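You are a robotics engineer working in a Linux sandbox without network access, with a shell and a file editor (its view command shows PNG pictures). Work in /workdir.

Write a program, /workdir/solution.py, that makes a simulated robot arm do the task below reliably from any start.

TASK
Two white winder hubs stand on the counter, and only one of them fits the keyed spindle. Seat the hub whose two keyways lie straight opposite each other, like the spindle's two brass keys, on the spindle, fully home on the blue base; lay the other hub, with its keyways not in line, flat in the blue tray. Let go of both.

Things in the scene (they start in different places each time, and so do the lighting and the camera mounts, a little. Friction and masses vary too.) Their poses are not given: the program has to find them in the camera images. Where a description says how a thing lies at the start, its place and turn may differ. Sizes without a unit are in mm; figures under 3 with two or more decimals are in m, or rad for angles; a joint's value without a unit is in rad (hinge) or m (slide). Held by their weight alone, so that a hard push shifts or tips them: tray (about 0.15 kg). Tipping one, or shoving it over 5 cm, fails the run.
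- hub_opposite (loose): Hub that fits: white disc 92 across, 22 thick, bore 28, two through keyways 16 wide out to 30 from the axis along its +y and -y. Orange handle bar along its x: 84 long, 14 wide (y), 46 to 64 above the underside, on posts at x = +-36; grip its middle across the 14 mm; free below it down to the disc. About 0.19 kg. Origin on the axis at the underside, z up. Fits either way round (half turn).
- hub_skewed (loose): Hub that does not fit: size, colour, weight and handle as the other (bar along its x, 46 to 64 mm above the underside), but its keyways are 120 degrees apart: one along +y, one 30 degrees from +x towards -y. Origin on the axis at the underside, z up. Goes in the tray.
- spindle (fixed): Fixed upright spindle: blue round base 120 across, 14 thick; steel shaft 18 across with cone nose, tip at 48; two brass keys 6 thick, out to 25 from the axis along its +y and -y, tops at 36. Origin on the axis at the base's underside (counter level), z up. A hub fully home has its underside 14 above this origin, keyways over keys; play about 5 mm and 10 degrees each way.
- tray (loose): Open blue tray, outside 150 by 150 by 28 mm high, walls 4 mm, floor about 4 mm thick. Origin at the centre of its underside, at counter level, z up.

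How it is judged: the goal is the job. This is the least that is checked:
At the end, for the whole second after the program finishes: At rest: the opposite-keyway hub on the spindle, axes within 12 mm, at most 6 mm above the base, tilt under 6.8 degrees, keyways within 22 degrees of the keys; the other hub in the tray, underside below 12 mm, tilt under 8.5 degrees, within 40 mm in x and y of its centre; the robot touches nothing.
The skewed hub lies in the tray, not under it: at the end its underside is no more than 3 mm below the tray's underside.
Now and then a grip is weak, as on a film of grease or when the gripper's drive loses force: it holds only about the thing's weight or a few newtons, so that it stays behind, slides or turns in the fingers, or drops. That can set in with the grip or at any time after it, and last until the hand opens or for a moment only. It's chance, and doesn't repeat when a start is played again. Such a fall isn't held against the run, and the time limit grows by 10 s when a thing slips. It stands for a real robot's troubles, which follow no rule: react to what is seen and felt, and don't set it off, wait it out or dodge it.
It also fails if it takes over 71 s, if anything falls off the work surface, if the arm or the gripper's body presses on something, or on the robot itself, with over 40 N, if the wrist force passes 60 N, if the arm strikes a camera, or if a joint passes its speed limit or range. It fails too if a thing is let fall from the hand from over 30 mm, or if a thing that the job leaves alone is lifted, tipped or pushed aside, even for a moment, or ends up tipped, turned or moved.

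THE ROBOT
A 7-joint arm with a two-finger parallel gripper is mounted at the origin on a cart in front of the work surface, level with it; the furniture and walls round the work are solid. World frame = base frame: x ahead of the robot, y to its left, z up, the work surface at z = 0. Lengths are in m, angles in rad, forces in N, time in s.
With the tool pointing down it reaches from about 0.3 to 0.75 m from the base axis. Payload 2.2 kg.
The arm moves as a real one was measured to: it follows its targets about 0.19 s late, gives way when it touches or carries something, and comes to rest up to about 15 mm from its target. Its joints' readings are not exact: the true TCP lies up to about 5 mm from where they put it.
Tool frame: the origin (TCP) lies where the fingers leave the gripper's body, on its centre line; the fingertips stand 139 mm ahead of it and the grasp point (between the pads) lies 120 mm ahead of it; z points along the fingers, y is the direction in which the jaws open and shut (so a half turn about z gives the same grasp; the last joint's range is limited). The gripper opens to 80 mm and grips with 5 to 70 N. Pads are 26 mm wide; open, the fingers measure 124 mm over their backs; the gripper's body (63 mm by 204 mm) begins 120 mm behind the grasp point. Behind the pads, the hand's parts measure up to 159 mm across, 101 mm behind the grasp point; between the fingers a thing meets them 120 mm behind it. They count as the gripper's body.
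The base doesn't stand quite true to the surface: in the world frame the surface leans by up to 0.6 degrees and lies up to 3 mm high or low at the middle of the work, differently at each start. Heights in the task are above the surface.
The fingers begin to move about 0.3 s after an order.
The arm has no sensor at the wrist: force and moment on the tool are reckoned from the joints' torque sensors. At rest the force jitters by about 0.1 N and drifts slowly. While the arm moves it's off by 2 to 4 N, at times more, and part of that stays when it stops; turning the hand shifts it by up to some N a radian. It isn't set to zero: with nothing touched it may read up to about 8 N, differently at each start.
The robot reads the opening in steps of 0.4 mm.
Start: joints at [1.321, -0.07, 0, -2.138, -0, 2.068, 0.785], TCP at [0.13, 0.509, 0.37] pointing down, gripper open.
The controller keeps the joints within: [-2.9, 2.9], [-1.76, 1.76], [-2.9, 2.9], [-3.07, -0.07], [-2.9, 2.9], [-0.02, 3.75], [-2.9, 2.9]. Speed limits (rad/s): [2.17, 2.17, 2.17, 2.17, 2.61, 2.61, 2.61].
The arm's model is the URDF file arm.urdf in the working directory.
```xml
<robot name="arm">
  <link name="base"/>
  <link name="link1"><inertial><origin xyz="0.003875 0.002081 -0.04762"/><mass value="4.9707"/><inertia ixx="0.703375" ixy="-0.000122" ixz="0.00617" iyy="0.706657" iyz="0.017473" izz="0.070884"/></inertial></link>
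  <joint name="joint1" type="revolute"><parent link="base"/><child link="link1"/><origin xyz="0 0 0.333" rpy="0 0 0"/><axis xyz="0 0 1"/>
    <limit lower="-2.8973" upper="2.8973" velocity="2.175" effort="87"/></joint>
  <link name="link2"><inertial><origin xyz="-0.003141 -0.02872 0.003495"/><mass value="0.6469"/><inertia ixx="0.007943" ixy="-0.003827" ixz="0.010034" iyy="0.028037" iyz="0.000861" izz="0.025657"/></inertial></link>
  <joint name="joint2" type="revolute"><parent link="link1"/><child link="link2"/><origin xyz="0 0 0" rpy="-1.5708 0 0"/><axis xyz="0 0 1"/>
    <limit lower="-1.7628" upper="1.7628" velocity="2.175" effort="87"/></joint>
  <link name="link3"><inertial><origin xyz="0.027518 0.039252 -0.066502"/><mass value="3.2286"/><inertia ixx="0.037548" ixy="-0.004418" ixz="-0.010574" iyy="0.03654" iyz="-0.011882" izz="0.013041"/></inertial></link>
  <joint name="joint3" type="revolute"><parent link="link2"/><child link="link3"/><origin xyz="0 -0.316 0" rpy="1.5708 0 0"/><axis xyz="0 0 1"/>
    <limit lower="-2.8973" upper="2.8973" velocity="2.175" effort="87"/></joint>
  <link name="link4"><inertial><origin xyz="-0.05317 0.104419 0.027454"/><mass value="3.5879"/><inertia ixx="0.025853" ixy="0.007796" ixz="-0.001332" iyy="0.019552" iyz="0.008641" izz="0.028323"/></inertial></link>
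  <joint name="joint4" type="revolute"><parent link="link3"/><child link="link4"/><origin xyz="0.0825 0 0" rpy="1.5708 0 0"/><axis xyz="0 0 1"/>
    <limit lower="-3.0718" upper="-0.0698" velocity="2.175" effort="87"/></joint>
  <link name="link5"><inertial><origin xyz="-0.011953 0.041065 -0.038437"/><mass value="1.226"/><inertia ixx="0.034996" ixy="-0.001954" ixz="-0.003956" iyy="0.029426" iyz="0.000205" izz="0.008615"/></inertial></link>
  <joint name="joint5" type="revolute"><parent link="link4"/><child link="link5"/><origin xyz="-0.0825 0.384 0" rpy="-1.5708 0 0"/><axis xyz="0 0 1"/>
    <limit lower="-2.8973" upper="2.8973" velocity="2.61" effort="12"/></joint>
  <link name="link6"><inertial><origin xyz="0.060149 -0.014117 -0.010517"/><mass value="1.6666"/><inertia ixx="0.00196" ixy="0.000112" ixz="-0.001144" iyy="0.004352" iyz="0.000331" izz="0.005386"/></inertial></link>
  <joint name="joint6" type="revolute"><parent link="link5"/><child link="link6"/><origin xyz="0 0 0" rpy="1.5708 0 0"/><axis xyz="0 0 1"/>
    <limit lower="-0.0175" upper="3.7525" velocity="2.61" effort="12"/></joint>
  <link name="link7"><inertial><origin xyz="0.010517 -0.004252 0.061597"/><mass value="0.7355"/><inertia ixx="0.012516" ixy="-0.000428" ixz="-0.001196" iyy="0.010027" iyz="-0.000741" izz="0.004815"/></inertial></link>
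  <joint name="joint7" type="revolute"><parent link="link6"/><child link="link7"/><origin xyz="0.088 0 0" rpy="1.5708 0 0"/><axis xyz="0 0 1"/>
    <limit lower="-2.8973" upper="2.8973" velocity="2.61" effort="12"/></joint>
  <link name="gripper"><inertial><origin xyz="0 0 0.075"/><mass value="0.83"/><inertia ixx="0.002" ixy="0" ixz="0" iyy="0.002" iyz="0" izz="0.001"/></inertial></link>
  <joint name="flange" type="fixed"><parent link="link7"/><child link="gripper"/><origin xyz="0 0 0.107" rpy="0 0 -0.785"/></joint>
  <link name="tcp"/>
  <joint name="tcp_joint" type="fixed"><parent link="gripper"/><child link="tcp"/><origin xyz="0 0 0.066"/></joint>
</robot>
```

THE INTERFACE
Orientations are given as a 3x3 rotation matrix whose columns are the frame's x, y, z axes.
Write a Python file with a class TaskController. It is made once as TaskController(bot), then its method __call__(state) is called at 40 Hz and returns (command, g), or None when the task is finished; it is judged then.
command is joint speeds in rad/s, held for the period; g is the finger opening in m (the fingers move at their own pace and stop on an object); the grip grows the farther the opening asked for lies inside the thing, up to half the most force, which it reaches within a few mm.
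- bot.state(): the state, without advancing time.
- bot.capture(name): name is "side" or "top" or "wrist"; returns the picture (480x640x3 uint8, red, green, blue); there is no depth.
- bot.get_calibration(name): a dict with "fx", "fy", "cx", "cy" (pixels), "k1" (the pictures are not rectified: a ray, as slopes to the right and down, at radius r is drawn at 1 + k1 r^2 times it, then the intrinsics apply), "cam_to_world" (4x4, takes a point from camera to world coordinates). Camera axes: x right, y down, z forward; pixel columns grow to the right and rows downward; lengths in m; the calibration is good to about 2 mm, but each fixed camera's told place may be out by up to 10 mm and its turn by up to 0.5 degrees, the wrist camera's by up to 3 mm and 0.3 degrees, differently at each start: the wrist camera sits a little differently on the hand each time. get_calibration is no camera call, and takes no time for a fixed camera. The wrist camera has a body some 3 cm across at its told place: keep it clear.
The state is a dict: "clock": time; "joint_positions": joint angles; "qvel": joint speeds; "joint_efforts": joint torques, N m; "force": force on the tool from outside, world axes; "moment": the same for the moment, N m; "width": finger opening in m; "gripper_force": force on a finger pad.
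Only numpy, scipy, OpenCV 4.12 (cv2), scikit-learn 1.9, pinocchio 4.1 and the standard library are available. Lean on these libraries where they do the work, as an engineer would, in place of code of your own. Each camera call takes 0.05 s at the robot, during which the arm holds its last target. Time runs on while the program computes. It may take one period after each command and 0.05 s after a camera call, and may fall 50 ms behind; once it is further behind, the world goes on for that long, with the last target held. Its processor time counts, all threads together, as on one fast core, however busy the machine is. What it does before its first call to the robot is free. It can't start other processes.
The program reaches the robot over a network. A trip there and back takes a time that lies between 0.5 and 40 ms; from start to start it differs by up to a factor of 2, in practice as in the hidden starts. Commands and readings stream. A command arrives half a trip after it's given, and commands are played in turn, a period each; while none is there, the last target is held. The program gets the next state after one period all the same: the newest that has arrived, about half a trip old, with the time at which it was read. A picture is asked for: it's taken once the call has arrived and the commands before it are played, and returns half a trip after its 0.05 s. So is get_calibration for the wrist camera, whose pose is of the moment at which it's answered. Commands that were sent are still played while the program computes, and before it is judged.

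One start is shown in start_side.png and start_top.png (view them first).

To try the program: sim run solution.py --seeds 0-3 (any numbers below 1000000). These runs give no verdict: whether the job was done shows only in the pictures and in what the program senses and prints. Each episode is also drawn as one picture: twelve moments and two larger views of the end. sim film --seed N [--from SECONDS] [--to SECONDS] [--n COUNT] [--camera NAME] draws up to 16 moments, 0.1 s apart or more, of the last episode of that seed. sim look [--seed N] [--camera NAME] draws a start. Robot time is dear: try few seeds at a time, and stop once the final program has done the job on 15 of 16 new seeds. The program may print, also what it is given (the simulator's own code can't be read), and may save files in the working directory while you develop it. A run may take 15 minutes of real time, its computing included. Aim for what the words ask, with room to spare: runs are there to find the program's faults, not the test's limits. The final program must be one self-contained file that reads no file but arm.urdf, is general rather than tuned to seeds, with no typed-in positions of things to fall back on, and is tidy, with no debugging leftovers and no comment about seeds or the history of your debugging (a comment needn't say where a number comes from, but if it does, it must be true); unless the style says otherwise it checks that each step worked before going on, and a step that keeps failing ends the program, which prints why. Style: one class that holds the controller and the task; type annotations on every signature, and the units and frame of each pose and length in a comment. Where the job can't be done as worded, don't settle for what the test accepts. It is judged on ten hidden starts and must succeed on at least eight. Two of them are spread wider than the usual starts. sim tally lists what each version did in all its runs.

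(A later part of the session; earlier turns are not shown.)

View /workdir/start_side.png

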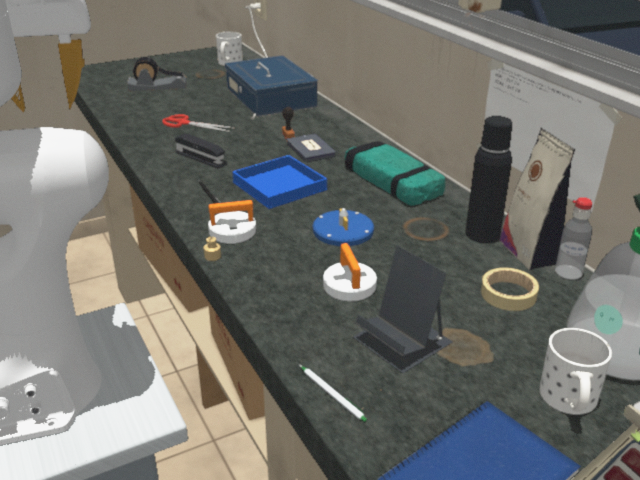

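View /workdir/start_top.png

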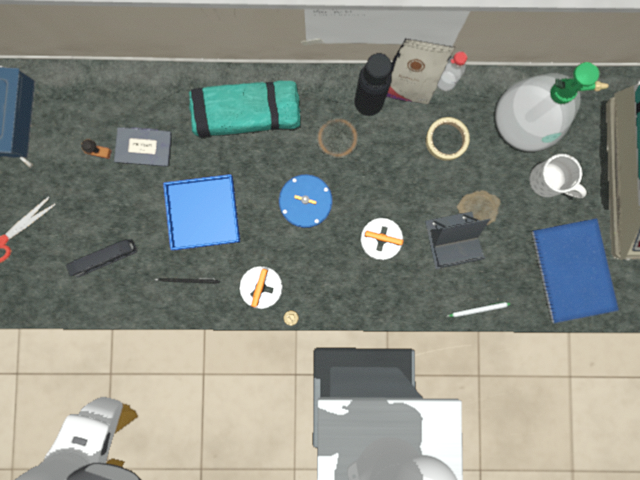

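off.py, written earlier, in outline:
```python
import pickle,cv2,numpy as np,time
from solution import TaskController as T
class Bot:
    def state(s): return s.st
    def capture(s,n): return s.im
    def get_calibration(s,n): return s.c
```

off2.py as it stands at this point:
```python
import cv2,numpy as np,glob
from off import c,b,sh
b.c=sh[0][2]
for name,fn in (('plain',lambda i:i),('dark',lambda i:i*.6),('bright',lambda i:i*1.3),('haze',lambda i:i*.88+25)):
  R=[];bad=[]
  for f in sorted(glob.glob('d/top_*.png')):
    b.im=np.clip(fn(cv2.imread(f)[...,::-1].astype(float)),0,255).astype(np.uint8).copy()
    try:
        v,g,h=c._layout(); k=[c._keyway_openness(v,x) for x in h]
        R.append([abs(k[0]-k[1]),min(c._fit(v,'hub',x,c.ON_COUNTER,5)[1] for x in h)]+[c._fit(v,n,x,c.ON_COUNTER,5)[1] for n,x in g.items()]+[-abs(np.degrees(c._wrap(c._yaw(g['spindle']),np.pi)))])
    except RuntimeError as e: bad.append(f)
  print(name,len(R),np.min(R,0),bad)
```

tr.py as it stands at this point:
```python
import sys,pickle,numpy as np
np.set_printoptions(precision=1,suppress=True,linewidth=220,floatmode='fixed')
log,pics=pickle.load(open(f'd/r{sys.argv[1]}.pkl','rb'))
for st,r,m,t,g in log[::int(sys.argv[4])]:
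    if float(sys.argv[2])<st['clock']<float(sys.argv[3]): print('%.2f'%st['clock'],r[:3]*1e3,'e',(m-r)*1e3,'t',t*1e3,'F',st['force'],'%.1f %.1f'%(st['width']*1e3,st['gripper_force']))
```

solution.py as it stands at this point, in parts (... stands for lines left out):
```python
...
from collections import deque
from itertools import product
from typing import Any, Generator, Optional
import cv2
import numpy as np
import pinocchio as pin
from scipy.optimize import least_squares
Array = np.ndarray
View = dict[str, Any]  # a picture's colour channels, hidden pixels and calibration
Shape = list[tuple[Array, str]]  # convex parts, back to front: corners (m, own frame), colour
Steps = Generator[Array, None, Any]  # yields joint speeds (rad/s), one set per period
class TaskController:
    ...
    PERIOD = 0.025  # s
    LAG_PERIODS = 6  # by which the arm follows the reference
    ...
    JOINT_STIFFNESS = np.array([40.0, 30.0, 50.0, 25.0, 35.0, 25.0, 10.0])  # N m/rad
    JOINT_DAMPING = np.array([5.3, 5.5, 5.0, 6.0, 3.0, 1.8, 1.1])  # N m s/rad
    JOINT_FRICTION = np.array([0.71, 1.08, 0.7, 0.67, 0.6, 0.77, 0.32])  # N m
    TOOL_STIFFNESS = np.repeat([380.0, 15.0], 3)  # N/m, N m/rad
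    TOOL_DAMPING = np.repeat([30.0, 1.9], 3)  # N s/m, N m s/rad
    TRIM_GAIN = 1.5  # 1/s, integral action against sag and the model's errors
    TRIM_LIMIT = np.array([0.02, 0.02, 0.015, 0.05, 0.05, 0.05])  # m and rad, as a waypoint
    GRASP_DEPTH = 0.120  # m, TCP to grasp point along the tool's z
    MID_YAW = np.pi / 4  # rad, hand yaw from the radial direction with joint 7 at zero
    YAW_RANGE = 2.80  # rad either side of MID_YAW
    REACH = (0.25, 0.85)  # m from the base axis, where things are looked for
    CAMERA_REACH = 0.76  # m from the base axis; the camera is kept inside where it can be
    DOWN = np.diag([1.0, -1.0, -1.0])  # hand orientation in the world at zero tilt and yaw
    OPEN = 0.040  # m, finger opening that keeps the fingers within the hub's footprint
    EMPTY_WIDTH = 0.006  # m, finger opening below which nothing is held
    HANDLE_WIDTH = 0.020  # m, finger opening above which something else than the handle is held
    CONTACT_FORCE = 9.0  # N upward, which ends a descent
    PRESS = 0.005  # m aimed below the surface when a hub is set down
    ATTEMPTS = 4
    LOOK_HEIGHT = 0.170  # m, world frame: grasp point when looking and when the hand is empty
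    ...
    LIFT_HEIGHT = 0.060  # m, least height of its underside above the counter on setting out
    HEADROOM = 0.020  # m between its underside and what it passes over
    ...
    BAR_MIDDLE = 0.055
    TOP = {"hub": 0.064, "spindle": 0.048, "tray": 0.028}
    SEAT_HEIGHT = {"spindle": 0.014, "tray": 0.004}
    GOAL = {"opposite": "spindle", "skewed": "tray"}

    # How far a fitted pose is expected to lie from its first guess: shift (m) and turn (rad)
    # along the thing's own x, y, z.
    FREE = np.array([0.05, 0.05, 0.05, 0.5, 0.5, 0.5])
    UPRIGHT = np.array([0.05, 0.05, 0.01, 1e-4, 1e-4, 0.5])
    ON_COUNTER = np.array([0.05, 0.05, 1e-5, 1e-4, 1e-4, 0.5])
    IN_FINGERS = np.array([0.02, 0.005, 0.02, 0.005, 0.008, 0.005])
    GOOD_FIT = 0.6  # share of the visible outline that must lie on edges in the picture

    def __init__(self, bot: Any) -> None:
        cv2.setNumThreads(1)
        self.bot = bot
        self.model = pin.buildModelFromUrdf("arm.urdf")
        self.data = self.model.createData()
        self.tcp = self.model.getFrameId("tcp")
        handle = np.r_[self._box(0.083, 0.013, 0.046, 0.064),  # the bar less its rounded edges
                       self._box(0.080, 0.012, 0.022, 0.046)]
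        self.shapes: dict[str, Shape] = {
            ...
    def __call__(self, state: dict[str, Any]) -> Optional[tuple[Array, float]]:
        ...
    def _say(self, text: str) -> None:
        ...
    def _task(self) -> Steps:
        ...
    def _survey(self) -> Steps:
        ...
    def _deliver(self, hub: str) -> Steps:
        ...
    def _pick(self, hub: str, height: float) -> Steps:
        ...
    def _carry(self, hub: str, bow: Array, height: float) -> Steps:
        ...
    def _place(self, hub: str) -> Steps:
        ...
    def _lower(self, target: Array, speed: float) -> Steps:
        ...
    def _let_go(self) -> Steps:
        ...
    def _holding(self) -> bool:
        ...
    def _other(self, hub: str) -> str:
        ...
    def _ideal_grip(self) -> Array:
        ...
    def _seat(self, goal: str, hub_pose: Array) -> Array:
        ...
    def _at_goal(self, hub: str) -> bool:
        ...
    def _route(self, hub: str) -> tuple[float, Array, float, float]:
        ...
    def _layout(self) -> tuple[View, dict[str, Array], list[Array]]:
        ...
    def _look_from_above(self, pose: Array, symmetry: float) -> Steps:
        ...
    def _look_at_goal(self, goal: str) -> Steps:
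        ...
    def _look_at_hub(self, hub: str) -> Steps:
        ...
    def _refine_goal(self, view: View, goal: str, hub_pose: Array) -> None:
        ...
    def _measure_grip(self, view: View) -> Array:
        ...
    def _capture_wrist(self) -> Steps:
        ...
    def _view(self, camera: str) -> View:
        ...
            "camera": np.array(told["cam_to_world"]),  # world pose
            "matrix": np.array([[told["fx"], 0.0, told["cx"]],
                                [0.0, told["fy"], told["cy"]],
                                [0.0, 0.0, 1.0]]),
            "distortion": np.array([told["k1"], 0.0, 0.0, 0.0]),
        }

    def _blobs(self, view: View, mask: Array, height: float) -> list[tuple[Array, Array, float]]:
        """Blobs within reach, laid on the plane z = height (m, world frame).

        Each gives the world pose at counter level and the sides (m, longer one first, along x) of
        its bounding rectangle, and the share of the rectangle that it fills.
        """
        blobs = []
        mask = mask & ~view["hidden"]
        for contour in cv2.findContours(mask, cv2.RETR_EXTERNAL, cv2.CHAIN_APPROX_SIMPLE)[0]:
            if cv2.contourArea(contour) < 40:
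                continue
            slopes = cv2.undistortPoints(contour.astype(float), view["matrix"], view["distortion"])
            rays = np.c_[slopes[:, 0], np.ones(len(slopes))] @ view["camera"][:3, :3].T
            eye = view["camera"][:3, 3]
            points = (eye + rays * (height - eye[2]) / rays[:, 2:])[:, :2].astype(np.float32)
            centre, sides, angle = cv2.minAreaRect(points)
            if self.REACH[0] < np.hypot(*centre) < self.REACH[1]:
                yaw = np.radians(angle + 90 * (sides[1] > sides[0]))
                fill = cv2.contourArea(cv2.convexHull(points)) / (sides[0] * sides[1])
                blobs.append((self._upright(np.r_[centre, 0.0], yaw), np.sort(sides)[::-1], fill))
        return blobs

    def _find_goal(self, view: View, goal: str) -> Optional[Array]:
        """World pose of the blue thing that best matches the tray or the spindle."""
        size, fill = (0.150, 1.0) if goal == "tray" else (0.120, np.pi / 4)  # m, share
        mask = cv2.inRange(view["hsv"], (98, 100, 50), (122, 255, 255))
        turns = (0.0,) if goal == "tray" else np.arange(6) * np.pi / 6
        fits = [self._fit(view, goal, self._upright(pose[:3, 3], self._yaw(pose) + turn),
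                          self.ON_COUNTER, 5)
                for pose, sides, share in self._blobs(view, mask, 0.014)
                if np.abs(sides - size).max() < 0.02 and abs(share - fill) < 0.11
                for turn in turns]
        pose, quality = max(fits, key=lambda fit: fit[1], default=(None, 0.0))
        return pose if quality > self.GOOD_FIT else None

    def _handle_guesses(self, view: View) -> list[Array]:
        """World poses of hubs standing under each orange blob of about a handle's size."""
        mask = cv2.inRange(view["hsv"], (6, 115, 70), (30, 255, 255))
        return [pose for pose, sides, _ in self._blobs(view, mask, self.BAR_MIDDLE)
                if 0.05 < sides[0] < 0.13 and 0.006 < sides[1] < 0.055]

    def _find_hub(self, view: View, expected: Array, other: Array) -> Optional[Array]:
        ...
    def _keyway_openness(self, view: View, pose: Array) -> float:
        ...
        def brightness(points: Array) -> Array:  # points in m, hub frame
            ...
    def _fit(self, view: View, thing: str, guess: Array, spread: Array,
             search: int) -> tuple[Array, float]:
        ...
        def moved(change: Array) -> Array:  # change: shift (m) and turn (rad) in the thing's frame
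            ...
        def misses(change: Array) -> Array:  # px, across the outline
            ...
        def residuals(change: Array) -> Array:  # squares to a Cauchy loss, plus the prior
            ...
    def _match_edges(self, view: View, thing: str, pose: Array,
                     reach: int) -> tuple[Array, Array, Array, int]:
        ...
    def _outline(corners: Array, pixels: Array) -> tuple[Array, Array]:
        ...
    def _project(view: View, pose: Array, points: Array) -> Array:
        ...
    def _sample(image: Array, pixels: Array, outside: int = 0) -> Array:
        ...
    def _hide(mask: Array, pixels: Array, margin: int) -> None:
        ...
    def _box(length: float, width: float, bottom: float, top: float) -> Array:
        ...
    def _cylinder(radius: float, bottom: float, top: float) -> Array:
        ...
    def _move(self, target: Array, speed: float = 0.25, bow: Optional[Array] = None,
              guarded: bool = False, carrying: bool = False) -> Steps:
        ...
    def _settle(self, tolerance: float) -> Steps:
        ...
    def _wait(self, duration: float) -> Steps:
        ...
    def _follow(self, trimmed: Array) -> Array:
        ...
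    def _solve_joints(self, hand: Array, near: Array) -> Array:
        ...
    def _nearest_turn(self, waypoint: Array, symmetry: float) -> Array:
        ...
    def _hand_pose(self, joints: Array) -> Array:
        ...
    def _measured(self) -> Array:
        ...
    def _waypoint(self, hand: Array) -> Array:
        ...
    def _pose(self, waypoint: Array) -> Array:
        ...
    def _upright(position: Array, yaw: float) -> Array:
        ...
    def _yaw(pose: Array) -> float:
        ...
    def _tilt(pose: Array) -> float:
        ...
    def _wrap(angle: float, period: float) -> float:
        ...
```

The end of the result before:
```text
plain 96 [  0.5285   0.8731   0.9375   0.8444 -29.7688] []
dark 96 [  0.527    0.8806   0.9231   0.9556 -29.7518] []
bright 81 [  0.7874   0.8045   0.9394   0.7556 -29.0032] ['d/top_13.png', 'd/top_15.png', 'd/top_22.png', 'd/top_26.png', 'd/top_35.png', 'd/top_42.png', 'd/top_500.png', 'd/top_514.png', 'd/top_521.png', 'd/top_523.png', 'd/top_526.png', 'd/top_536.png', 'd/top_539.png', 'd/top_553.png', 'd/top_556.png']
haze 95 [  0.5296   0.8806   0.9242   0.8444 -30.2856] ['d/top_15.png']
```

```bash
cd /workdir; cat > off3.py <<'E'
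import cv2,numpy as np,glob
from off import c,b,sh
b.c=sh[0][2]; R=[]
for f in sorted(glob.glob('d/top_*.png')):
    b.im=cv2.imread(f)[...,::-1].copy(); v,g,h=c._layout()
    for p in h:
        px=c._project(v,p,np.c_[np.linspace(-.03,.03,9),np.zeros(9),np.full(9,.064)]).round().astype(int); R.append(np.median(v['hsv'][px[:,1],px[:,0]],0))
    p=g['tray']; px=c._project(v,p,np.zeros((1,3))).round().astype(int); px2=c._project(v,g['spindle'],np.array([[.035,0,.014]])).round().astype(int)
    R[-1]=np.r_[R[-1],v['hsv'][px[0,1],px[0,0]],v['hsv'][px2[0,1],px2[0,0]]]; R[-2]=np.r_[R[-2],R[-1][3:]]
print(np.percentile(R,[0,2,50,98,100],axis=0))
for s in (13,15,22,26,35,42,500,514,521):
    b.im=np.clip(cv2.imread(f'd/top_{s}.png')[...,::-1]*1.3,0,255).astype(np.uint8).copy(); v=c._view('top')
    print(s,[c._find_goal(v,n) is not None for n in ('tray','spindle')],[round(c._fit(v,'hub',g,c.ON_COUNTER,5)[1],2) for g in c._handle_guesses(v)])
E
OMP_NUM_THREADS=1 python3 off3.py
```

```text
[[ 14.   115.   204.   103.   115.   160.   104.   113.   127.  ]
 [ 15.   123.   231.82 103.82 127.02 205.56 104.   132.28 146.12]
 [ 19.   150.   255.   106.   154.5  245.   105.   148.   212.5 ]
 [ 24.   183.   255.   107.   177.   255.   107.   160.18 243.  ]
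 [ 25.   189.   255.   108.   179.   255.   107.   163.   245.  ]]
13 [True, True] [0.27]
15 [True, True] []
22 [True, True] [0.27, 0.97]
26 [True, True] [0.28]
35 [True, True] []
42 [True, True] [0.99]
500 [True, True] [0.97]
514 [True, True] [0.99]
521 [True, True] [0.26, 0.98]
```

```bash
cd /workdir; python3 - <<'E'
s=open('solution.py').read()
def rep(a,b):
    global s
    assert s.count(a)==1,a
    s=s.replace(a,b)
rep('''    def _blobs(self, view: View, mask: Array, height: float) -> list[tuple[Array, Array, float]]:
        """Blobs within reach, laid on the plane z = height (m, world frame).
''','''    def _blobs(self, view: View, hues: tuple[int, int],
               height: float) -> list[tuple[Array, Array, float]]:
        """Blobs in a range of hues and within reach, laid on the plane z = height (m, world frame).
''')
rep('''        blobs = []
        mask = mask & ~view["hidden"]
        for contour in cv2.findContours(mask, cv2.RETR_EXTERNAL, cv2.CHAIN_APPROX_SIMPLE)[0]:
''','''        blobs, contours = [], []
        for saturation in (130, 90, 55):  # glare washes colours out
            mask = cv2.inRange(view["hsv"], (hues[0], saturation, 50), (hues[1], 255, 255))
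            contours += cv2.findContours(mask & ~view["hidden"], cv2.RETR_EXTERNAL,
                                         cv2.CHAIN_APPROX_SIMPLE)[0]
        for contour in contours:
''')
rep('''        mask = cv2.inRange(view["hsv"], (98, 100, 50), (122, 255, 255))
''','')
rep("self._blobs(view, mask, 0.014)","self._blobs(view, self.BLUE_HUES, 0.014)")
rep('''        mask = cv2.inRange(view["hsv"], (6, 115, 70), (30, 255, 255))
        return [pose for pose, sides, _ in self._blobs(view, mask, self.BAR_MIDDLE)
                if 0.05 < sides[0] < 0.13 and 0.006 < sides[1] < 0.055]
''','''        guesses: list[Array] = []
        blobs = self._blobs(view, self.ORANGE_HUES, self.BAR_MIDDLE)
        for pose, sides, _ in sorted(blobs, key=lambda blob: abs(blob[1][0] - 0.084)):
            if (0.05 < sides[0] < 0.13 and 0.006 < sides[1] < 0.055
                    and all(np.linalg.norm(pose[:2, 3] - seen[:2, 3]) > 0.04 for seen in guesses)):
                guesses.append(pose)
        return guesses
''')
rep('''edges in the picture

''','''edges in the picture
    BLUE_HUES = (95, 122)  # on OpenCV's scale of 180
    ORANGE_HUES = (6, 33)

''')
open('solution.py','w').write(s)
E
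awk 'length>100' solution.py; OMP_NUM_THREADS=1 python3 off2.py;  OMP_NUM_THREADS=1 python3 off.py | tail -10
```

```text
plain 96 [  0.5285   0.8731   0.9231   0.8556 -30.3616] []
dark 96 [  0.527    0.8806   0.9308   0.8333 -30.2666] []
bright 96 [  0.7874   0.8045   0.947    0.7556 -29.7998] []
haze 96 [  0.5296   0.8806   0.9231   0.8444 -30.1406] []
d/top_42.png 0.88 [1.0, 0.0] [1.0, 1.0] [0.98, 1.0] [0.64   0.1771] 10 6
d/top_43.png 0.92 [1.0, 0.0] [1.0, 0.98] [0.98, 1.0] [0.6244 0.0772] 21 5
2 tray [0.5494 0.4171 0.009 ] [-0. -0.] 1.6438334984601082 1.0 0.02016348099999732
3 spindle [0.6116 0.0291 0.0039] [-0. -0.] 2.6656444292535775 0.9647887323943662 0.027140506000002063
4 spindle [0.6118 0.0294 0.0034] [ 0. -0.] 2.6702659019285693 0.8321167883211679 0.028216186999998172
5 hub [0.4045 0.1343 0.003 ] [ 0.0039 -0.0118] 2.434595553509971 (0.9942528735632183, 0.8564652800559998) 0.03985731600000264
6 hub [0.5491 0.2169 0.0038] [0.0118 0.0048] 0.8096746322826457 (0.959731543624161, 0.0) 0.040135489000000746
7 hub [0.5494 0.2172 0.0041] [0.0105 0.0051] 0.8085204909430715 (0.9310344827586207, 0.0) 0.0411607140000001
8 hub [0.5495 0.217  0.005 ] [0.0157 0.0125] 0.8115311518274609 (0.957983193277311, 0.0) 0.03965861300000029
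9 hub [0.5494 0.2171 0.0054] [0.0127 0.0054] 0.795310623332318 (0.9487179487179487, 0.0) 0.9417912899999976
```

```bash
cd /workdir; sim run solution.py --seeds 1000-1007
```

```text
seed 1000: ran (36.53 s, 0.6 s of it while the program computed)
  peaks (forces smoothed over 0.04 s; joint_speed as a share of its limit): {'wrist_N': 10.84, 'joint_speed': 0.73}
  printed:
    [ 22.7 s] the opposite hub is in place
    [ 35.2 s] the skewed hub is in place
    [ 35.2 s] done: both hubs seen in place
seed 1001: ran (30.49 s, 0.44 s of it while the program computed)
  peaks (forces smoothed over 0.04 s; joint_speed as a share of its limit): {'wrist_N': 9.37, 'joint_speed': 0.63}
  printed:
    [ 17.9 s] the opposite hub is in place
    [ 29.1 s] the skewed hub is in place
    [ 29.1 s] done: both hubs seen in place
seed 1002: ran (31.64 s, 0.34 s of it while the program computed)
  peaks (forces smoothed over 0.04 s; joint_speed as a share of its limit): {'wrist_N': 11.25, 'joint_speed': 0.71}
  printed:
    [ 18.0 s] the skewed hub is in place
    [ 30.3 s] the opposite hub is in place
    [ 30.3 s] done: both hubs seen in place
seed 1003: ran (33.65 s, 0.62 s of it while the program computed)
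  peaks (forces smoothed over 0.04 s; joint_speed as a share of its limit): {'wrist_N': 10.08, 'joint_speed': 0.69}
  printed:
    [ 19.8 s] the skewed hub is in place
    [ 32.3 s] the opposite hub is in place
    [ 32.3 s] done: both hubs seen in place
seed 1004: ran (33.75 s, 0.49 s of it while the program computed)
  peaks (forces smoothed over 0.04 s; joint_speed as a share of its limit): {'wrist_N': 10.44, 'joint_speed': 0.67}
  printed:
    [ 18.9 s] the opposite hub is in place
    [ 32.4 s] the skewed hub is in place
    [ 32.4 s] done: both hubs seen in place
seed 1005: ran (31.38 s, 0.57 s of it while the program computed)
  peaks (forces smoothed over 0.04 s; joint_speed as a share of its limit): {'wrist_N': 9.51, 'joint_speed': 0.65}
  printed:
    [ 17.6 s] the skewed hub is in place
    [ 30.0 s] the opposite hub is in place
    [ 30.0 s] done: both hubs seen in place
seed 1006: ran (33.5 s, 0.36 s of it while the program computed)
  peaks (forces smoothed over 0.04 s; joint_speed as a share of its limit): {'wrist_N': 10.13, 'joint_speed': 0.75}
  printed:
    [ 20.3 s] the opposite hub is in place
    [ 32.1 s] the skewed hub is in place
    [ 32.1 s] done: both hubs seen in place
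seed 1007: ran (34.41 s, 0.39 s of it while the program computed)
  peaks (forces smoothed over 0.04 s; joint_speed as a share of its limit): {'wrist_N': 8.36, 'joint_speed': 0.69}
  printed:
    [ 18.6 s] the opposite hub is in place
    [ 33.0 s] the skewed hub is in place
    [ 33.0 s] done: both hubs seen in place
seed 1000 drawn, picture: /workdir/pics/film_27_1000.png
seed 1001 drawn, picture: /workdir/pics/film_27_1001.png
seed 1002 drawn, picture: /workdir/pics/film_27_1002.png
seed 1003 drawn, picture: /workdir/pics/film_27_1003.png
seed 1004 drawn, picture: /workdir/pics/film_27_1004.png
seed 1005 drawn, picture: /workdir/pics/film_27_1005.png
seed 1006 drawn, picture: /workdir/pics/film_27_1006.png
seed 1007 drawn, picture: /workdir/pics/film_27_1007.png
8 run
```

```bash
cd /workdir; python3 - <<'E'
import cv2,numpy as np
o=[cv2.imread(f'pics/film_27_{s}.png')[675:] for s in range(1000,1008)]
cv2.imwrite('m.png',cv2.resize(np.vstack([np.hstack(o[i:i+2]) for i in range(0,8,2)]),None,fx=.83,fy=.83,interpolation=cv2.INTER_AREA))
E
python3 tr.py 40876637 14.6 17.6 4;python3 tr.py 40876637 9.5 12 4
```

View /workdir/m.png

```text
14.64 [649.8  55.1 118.2] e [-1.7 -0.4 -3.8 -2.2  4.3 -0.5] t [  2.5  -0.2   6.6   3.6 -10.5  -0.8] F [-0.3 -3.3 -0.5] 11.9 35.0
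14.74 [649.8  55.1 118.2] e [ 0.0 -0.3 -2.0 -1.9  0.3 -0.5] t [  2.6  -0.2   7.0   3.9 -10.8  -0.7] F [ 0.5 -2.1 -2.9] 11.9 35.0
14.84 [649.8  55.1 118.2] e [ 0.9 -0.2 -0.7 -1.7 -2.0 -0.5] t [  2.5  -0.1   7.2   4.1 -10.6  -0.6] F [ 1.4 -2.7 -2.3] 11.9 35.0
14.94 [649.8  55.1 118.0] e [ 1.0 -0.2  0.1 -1.6 -2.9 -0.5] t [  2.3  -0.1   7.2   4.4 -10.2  -0.5] F [ 0.9 -2.3 -1.9] 11.9 35.0
15.04 [649.8  55.1 116.7] e [ 1.1 -0.2  1.5 -1.6 -3.0 -0.5] t [ 2.1 -0.1  7.2  4.6 -9.7 -0.5] F [ 1.2 -2.4 -2.6] 11.9 35.0
15.14 [649.8  55.1 113.7] e [ 0.9 -0.1  4.3 -1.5 -2.7 -0.6] t [ 2.0 -0.1  7.2  4.8 -9.3 -0.4] F [ 1.4 -2.1 -2.6] 11.9 35.0
15.24 [649.8  55.1 109.0] e [ 0.0 -0.2  7.8 -1.4 -1.0 -0.7] t [ 1.9 -0.0  7.2  5.0 -9.1 -0.3] F [ 1.5 -2.1 -1.1] 11.9 35.0
15.34 [649.8  55.1 102.7] e [-0.6 -0.2 10.7 -1.4 -1.0 -0.6] t [ 2.0 -0.0  7.2  5.2 -8.9 -0.2] F [ 0.7 -2.4 -1.9] 12.3 15.7
15.44 [649.8  55.1  95.5] e [-1.0 -0.2 12.3 -1.3 -0.9 -0.5] t [ 2.1  0.0  7.2  5.4 -8.8 -0.1] F [ 0.9 -3.5 -2.0] 11.1 35.0
15.54 [649.8  55.1  88.1] e [-1.0 -0.2 12.6 -1.4  0.0 -0.5] t [ 2.3  0.1  7.2  5.7 -8.7 -0.0] F [ 2.0 -3.4 -1.0] 11.1 35.0
15.64 [649.8  55.1  81.1] e [-0.5 -0.2 11.6 -1.5  0.8 -0.5] t [ 2.4  0.1  7.2  5.9 -8.8  0.1] F [ 0.5 -2.1 -2.5] 11.1 35.0
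15.74 [649.8  55.1  75.1] e [ 0.0 -0.2  9.4 -1.5  0.9 -0.3] t [ 2.4  0.1  7.2  6.1 -8.9  0.1] F [ 1.2 -2.7 -0.1] 11.1 35.0
15.84 [649.8  55.1  70.8] e [-0.1 -0.2  6.2 -1.4  0.8 -0.3] t [ 2.4  0.1  7.2  6.3 -9.1  0.2] F [ 0.4 -2.4 -1.5] 11.1 35.0
15.94 [649.8  55.1  70.9] e [ 0.7 -0.1  5.3 -1.0 -1.8 -0.5] t [ 2.4  0.1  7.2  6.3 -9.1  0.2] F [ 0.5 -2.7  2.8] 11.1 35.0
16.04 [649.8  55.1  70.9] e [ 0.7 -0.1  5.3 -1.0 -1.9 -0.5] t [ 2.4  0.1  7.2  6.3 -9.1  0.2] F [ 1.5 -2.5  0.9] 11.1 35.0
16.14 [649.8  55.1  70.9] e [ 0.7 -0.1  5.3 -1.0 -1.9 -0.5] t [ 2.4  0.1  7.2  6.3 -9.1  0.2] F [ 1.3 -2.5  0.9] 11.1 35.0
16.24 [649.8  55.1  70.9] e [ 0.7 -0.1  5.3 -1.0 -1.9 -0.5] t [ 2.4  0.1  7.2  6.3 -9.1  0.2] F [ 1.2 -2.6  0.8] 11.1 35.0
16.34 [649.8  55.1  70.9] e [ 0.7 -0.1  5.3 -1.0 -1.9 -0.5] t [ 2.4  0.1  7.2  6.3 -9.1  0.2] F [ 1.2 -2.4  0.9] 11.1 35.0
16.44 [649.8  55.1  70.9] e [ 0.7 -0.1  5.3 -1.0 -1.9 -0.5] t [ 2.4  0.1  7.2  6.3 -9.1  0.2] F [ 1.2 -2.5  0.8] 11.1 35.0
16.54 [649.8  55.1  70.9] e [ 0.7 -0.1  5.3 -1.0 -1.9 -0.5] t [ 2.4  0.1  7.2  6.3 -9.1  0.2] F [ 1.6 -2.7 -0.8] 12.3 16.7
16.64 [649.8  55.1  70.9] e [ 1.0 -0.0  5.2 -0.9 -3.4 -0.5] t [ 2.4  0.1  7.2  6.3 -9.1  0.2] F [ 1.8 -2.8 -1.9] 19.6 0.0
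16.74 [649.8  55.1  70.9] e [ 1.2 -0.0  4.7 -0.8 -4.3 -0.5] t [ 2.4  0.1  7.2  6.3 -9.1  0.2] F [ 1.2 -3.4 -0.9] 29.6 0.0
16.84 [649.8  55.1  70.9] e [ 1.2 -0.0  4.4 -0.8 -4.2 -0.5] t [ 2.4  0.1  7.2  6.3 -9.1  0.2] F [ 1.3 -3.4 -0.7] 38.0 0.0
16.94 [649.8  55.1  75.5] e [ 1.1 -0.0 -0.4 -0.8 -4.0 -0.5] t [ 2.3  0.1  7.2  6.4 -8.8  0.2] F [ 1.3 -3.6 -1.1] 39.9 0.0
17.04 [649.8  55.1  82.4] e [ 1.4 -0.0 -6.8 -0.8 -4.9 -0.5] t [ 2.1  0.2  7.2  6.5 -8.1  0.3] F [ 2.0 -3.7 -0.3] 39.9 0.0
17.14 [649.9  55.1 100.6] e [  2.2   0.1 -22.3  -0.6  -6.4  -0.5] t [ 1.8  0.1  7.2  6.6 -7.2  0.4] F [ 0.2 -3.5 -1.5] 39.9 0.0
17.24 [650.0  55.0 125.9] e [  2.2   0.2 -37.6  -0.9  -3.0  -0.5] t [ 1.5  0.1  7.2  6.7 -6.5  0.4] F [ 2.1 -2.1 -2.2] 39.9 0.0
17.34 [650.1  55.0 150.1] e [  3.1   0.3 -40.3  -1.0  -1.3  -0.4] t [ 1.1  0.1  7.2  6.9 -6.3  0.5] F [ 0.2 -2.1 -0.5] 39.9 0.0
17.44 [650.1  55.0 165.5] e [  4.0   0.4 -26.5  -0.8  -3.3  -0.4] t [ 0.5  0.1  7.2  7.0 -5.9  0.6] F [ 1.2 -0.9 -2.2] 39.9 0.0
17.54 [650.2  55.0 170.0] e [ 3.7  0.4 -3.5 -0.4 -7.9 -0.4] t [-0.1 -0.0  7.2  7.1 -5.0  0.6] F [ 2.2 -3.2  2.3] 39.9 0.0
9.53 [465.0  35.5  65.7] e [-0.6  1.6 14.4  2.9 -1.2  0.5] t [ 0.5 -1.1  2.5 -1.2 -1.8  0.8] F [-0.7 -3.5 -0.0] 39.9 0.0
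9.63 [464.9  35.5  60.1] e [-0.9  1.5  9.5  2.2  1.4  1.5] t [ 0.6 -1.3  2.5 -1.6 -1.8  0.7] F [ 1.0 -4.2 -0.3] 39.9 0.0
9.73 [464.9  35.5  57.8] e [-1.0  1.4  3.0  1.5  3.9  1.8] t [ 0.8 -1.6  2.5 -1.9 -2.3  0.4] F [-0.2 -3.5  1.2] 39.9 0.0
9.83 [464.9  35.5  57.5] e [-1.1  1.2 -2.3  1.2  5.3  1.8] t [ 0.9 -1.8  2.7 -2.1 -3.0  0.1] F [ 2.5 -4.4 -1.0] 39.9 0.0
9.93 [464.9  35.5  57.5] e [-1.0  1.0 -2.8  1.1  5.1  1.6] t [ 1.1 -1.9  3.1 -2.2 -3.8 -0.1] F [ 1.4 -3.9 -1.3] 39.9 0.0
10.03 [464.9  35.5  57.5] e [-0.0  1.0 -1.1  1.4  1.5  1.5] t [ 1.2 -2.1  3.4 -2.4 -4.3 -0.4] F [ 0.7 -1.9 -0.4] 39.9 0.0
10.13 [464.9  35.5  57.5] e [ 1.1  1.1  0.8  1.7 -2.5  1.5] t [ 1.1 -2.2  3.4 -2.6 -4.2 -0.5] F [-0.0 -3.5  0.3] 39.9 0.0
10.23 [464.9  35.5  57.5] e [ 1.6  1.2  1.6  1.8 -4.4  1.5] t [ 1.1 -2.2  3.4 -2.6 -4.2 -0.5] F [ 0.1 -3.1  0.7] 39.9 0.0
10.33 [464.9  35.5  57.5] e [ 1.6  1.1  1.6  1.8 -4.3  1.5] t [ 1.1 -2.2  3.4 -2.6 -4.2 -0.5] F [ 0.1 -3.0  0.1] 39.9 0.0
10.43 [464.9  35.5  57.5] e [ 1.5  1.1  1.6  1.8 -4.2  1.4] t [ 1.1 -2.2  3.4 -2.6 -4.2 -0.5] F [ 0.2 -2.9  0.0] 39.9 0.0
10.53 [464.9  35.5  57.5] e [ 1.5  1.1  1.5  1.8 -4.1  1.4] t [ 1.1 -2.2  3.4 -2.6 -4.2 -0.5] F [-0.1 -3.2 -0.1] 33.8 0.0
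10.63 [464.9  35.5  57.5] e [ 1.5  1.1  1.5  1.8 -4.1  1.5] t [ 1.1 -2.2  3.4 -2.6 -4.2 -0.5] F [ 0.0 -3.0 -0.4] 24.2 0.0
10.73 [464.9  35.5  57.5] e [ 1.5  1.1  1.5  1.8 -4.1  1.4] t [ 1.1 -2.2  3.4 -2.6 -4.2 -0.5] F [ 1.8 -2.5  0.2] 14.2 0.3
10.83 [464.9  35.5  57.5] e [ 1.5  1.1  1.5  1.7 -4.1  1.4] t [ 1.1 -2.2  3.4 -2.6 -4.2 -0.5] F [ 0.5 -2.8  0.8] 11.9 35.0
10.93 [464.9  35.5  57.5] e [ 1.5  1.1  1.5  1.7 -4.1  1.4] t [ 1.1 -2.2  3.4 -2.6 -4.0 -0.6] F [ 0.6 -2.8  0.6] 11.9 35.0
11.03 [464.9  35.5  59.5] e [ 1.5  1.1 -0.5  1.5 -3.8  1.4] t [ 0.8 -2.4  3.2 -2.9 -3.4 -0.8] F [ 0.4 -2.7  0.8] 11.9 35.0
11.13 [464.9  35.5  66.8] e [ 1.4  1.1 -7.7  0.6 -2.6  1.4] t [ 0.6 -2.6  3.1 -3.1 -2.8 -1.0] F [ 0.5 -2.6 -1.9] 11.9 35.0
11.23 [464.9  35.5  79.8] e [  0.1   0.8 -19.3  -1.3   3.4   1.0] t [ 0.5 -2.7  3.1 -3.3 -2.7 -1.2] F [ 0.1 -2.9 -2.4] 11.9 35.0
11.33 [464.9  35.5  96.3] e [ -1.1   0.1 -29.0  -3.6   9.1  -0.2] t [ 0.6 -2.8  3.1 -3.3 -3.3 -1.2] F [-0.2 -3.8 -3.9] 11.9 35.0
11.43 [464.9  35.5 112.7] e [ -0.7  -0.8 -31.6  -5.9  11.4  -0.2] t [ 0.8 -2.7  3.1 -2.9 -4.4 -1.1] F [ 0.3 -3.9 -2.4] 11.9 35.0
11.53 [464.9  35.5 125.7] e [  0.9  -1.3 -25.8  -7.2   8.4   0.4] t [ 0.7 -2.5  3.1 -2.3 -5.4 -1.2] F [ 1.4 -4.0 -0.5] 11.9 35.0
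11.63 [464.9  35.5 133.0] e [  1.9  -1.2 -14.4  -6.5   2.3   0.8] t [ 0.5 -2.3  3.1 -1.5 -5.8 -1.3] F [ 2.5 -4.4 -0.8] 11.9 35.0
11.73 [464.9  35.5 135.0] e [ 1.6 -1.0 -2.5 -4.9 -4.3  0.9] t [ 0.2 -2.2  3.1 -0.8 -5.3 -1.4] F [ 3.1 -3.8  0.3] 11.9 35.0
11.83 [464.9  35.5 135.0] e [ 0.9 -0.8  4.2 -3.5 -8.1  0.9] t [ 0.2 -2.1  3.0 -0.7 -5.1 -1.4] F [ 0.3 -3.1 -1.1] 11.9 35.0
11.93 [464.9  35.5 135.0] e [ 0.4 -0.8  3.6 -3.2 -6.8  0.7] t [ 0.2 -2.1  3.0 -0.7 -5.1 -1.4] F [ 1.6 -3.9 -2.7] 11.9 35.0
```

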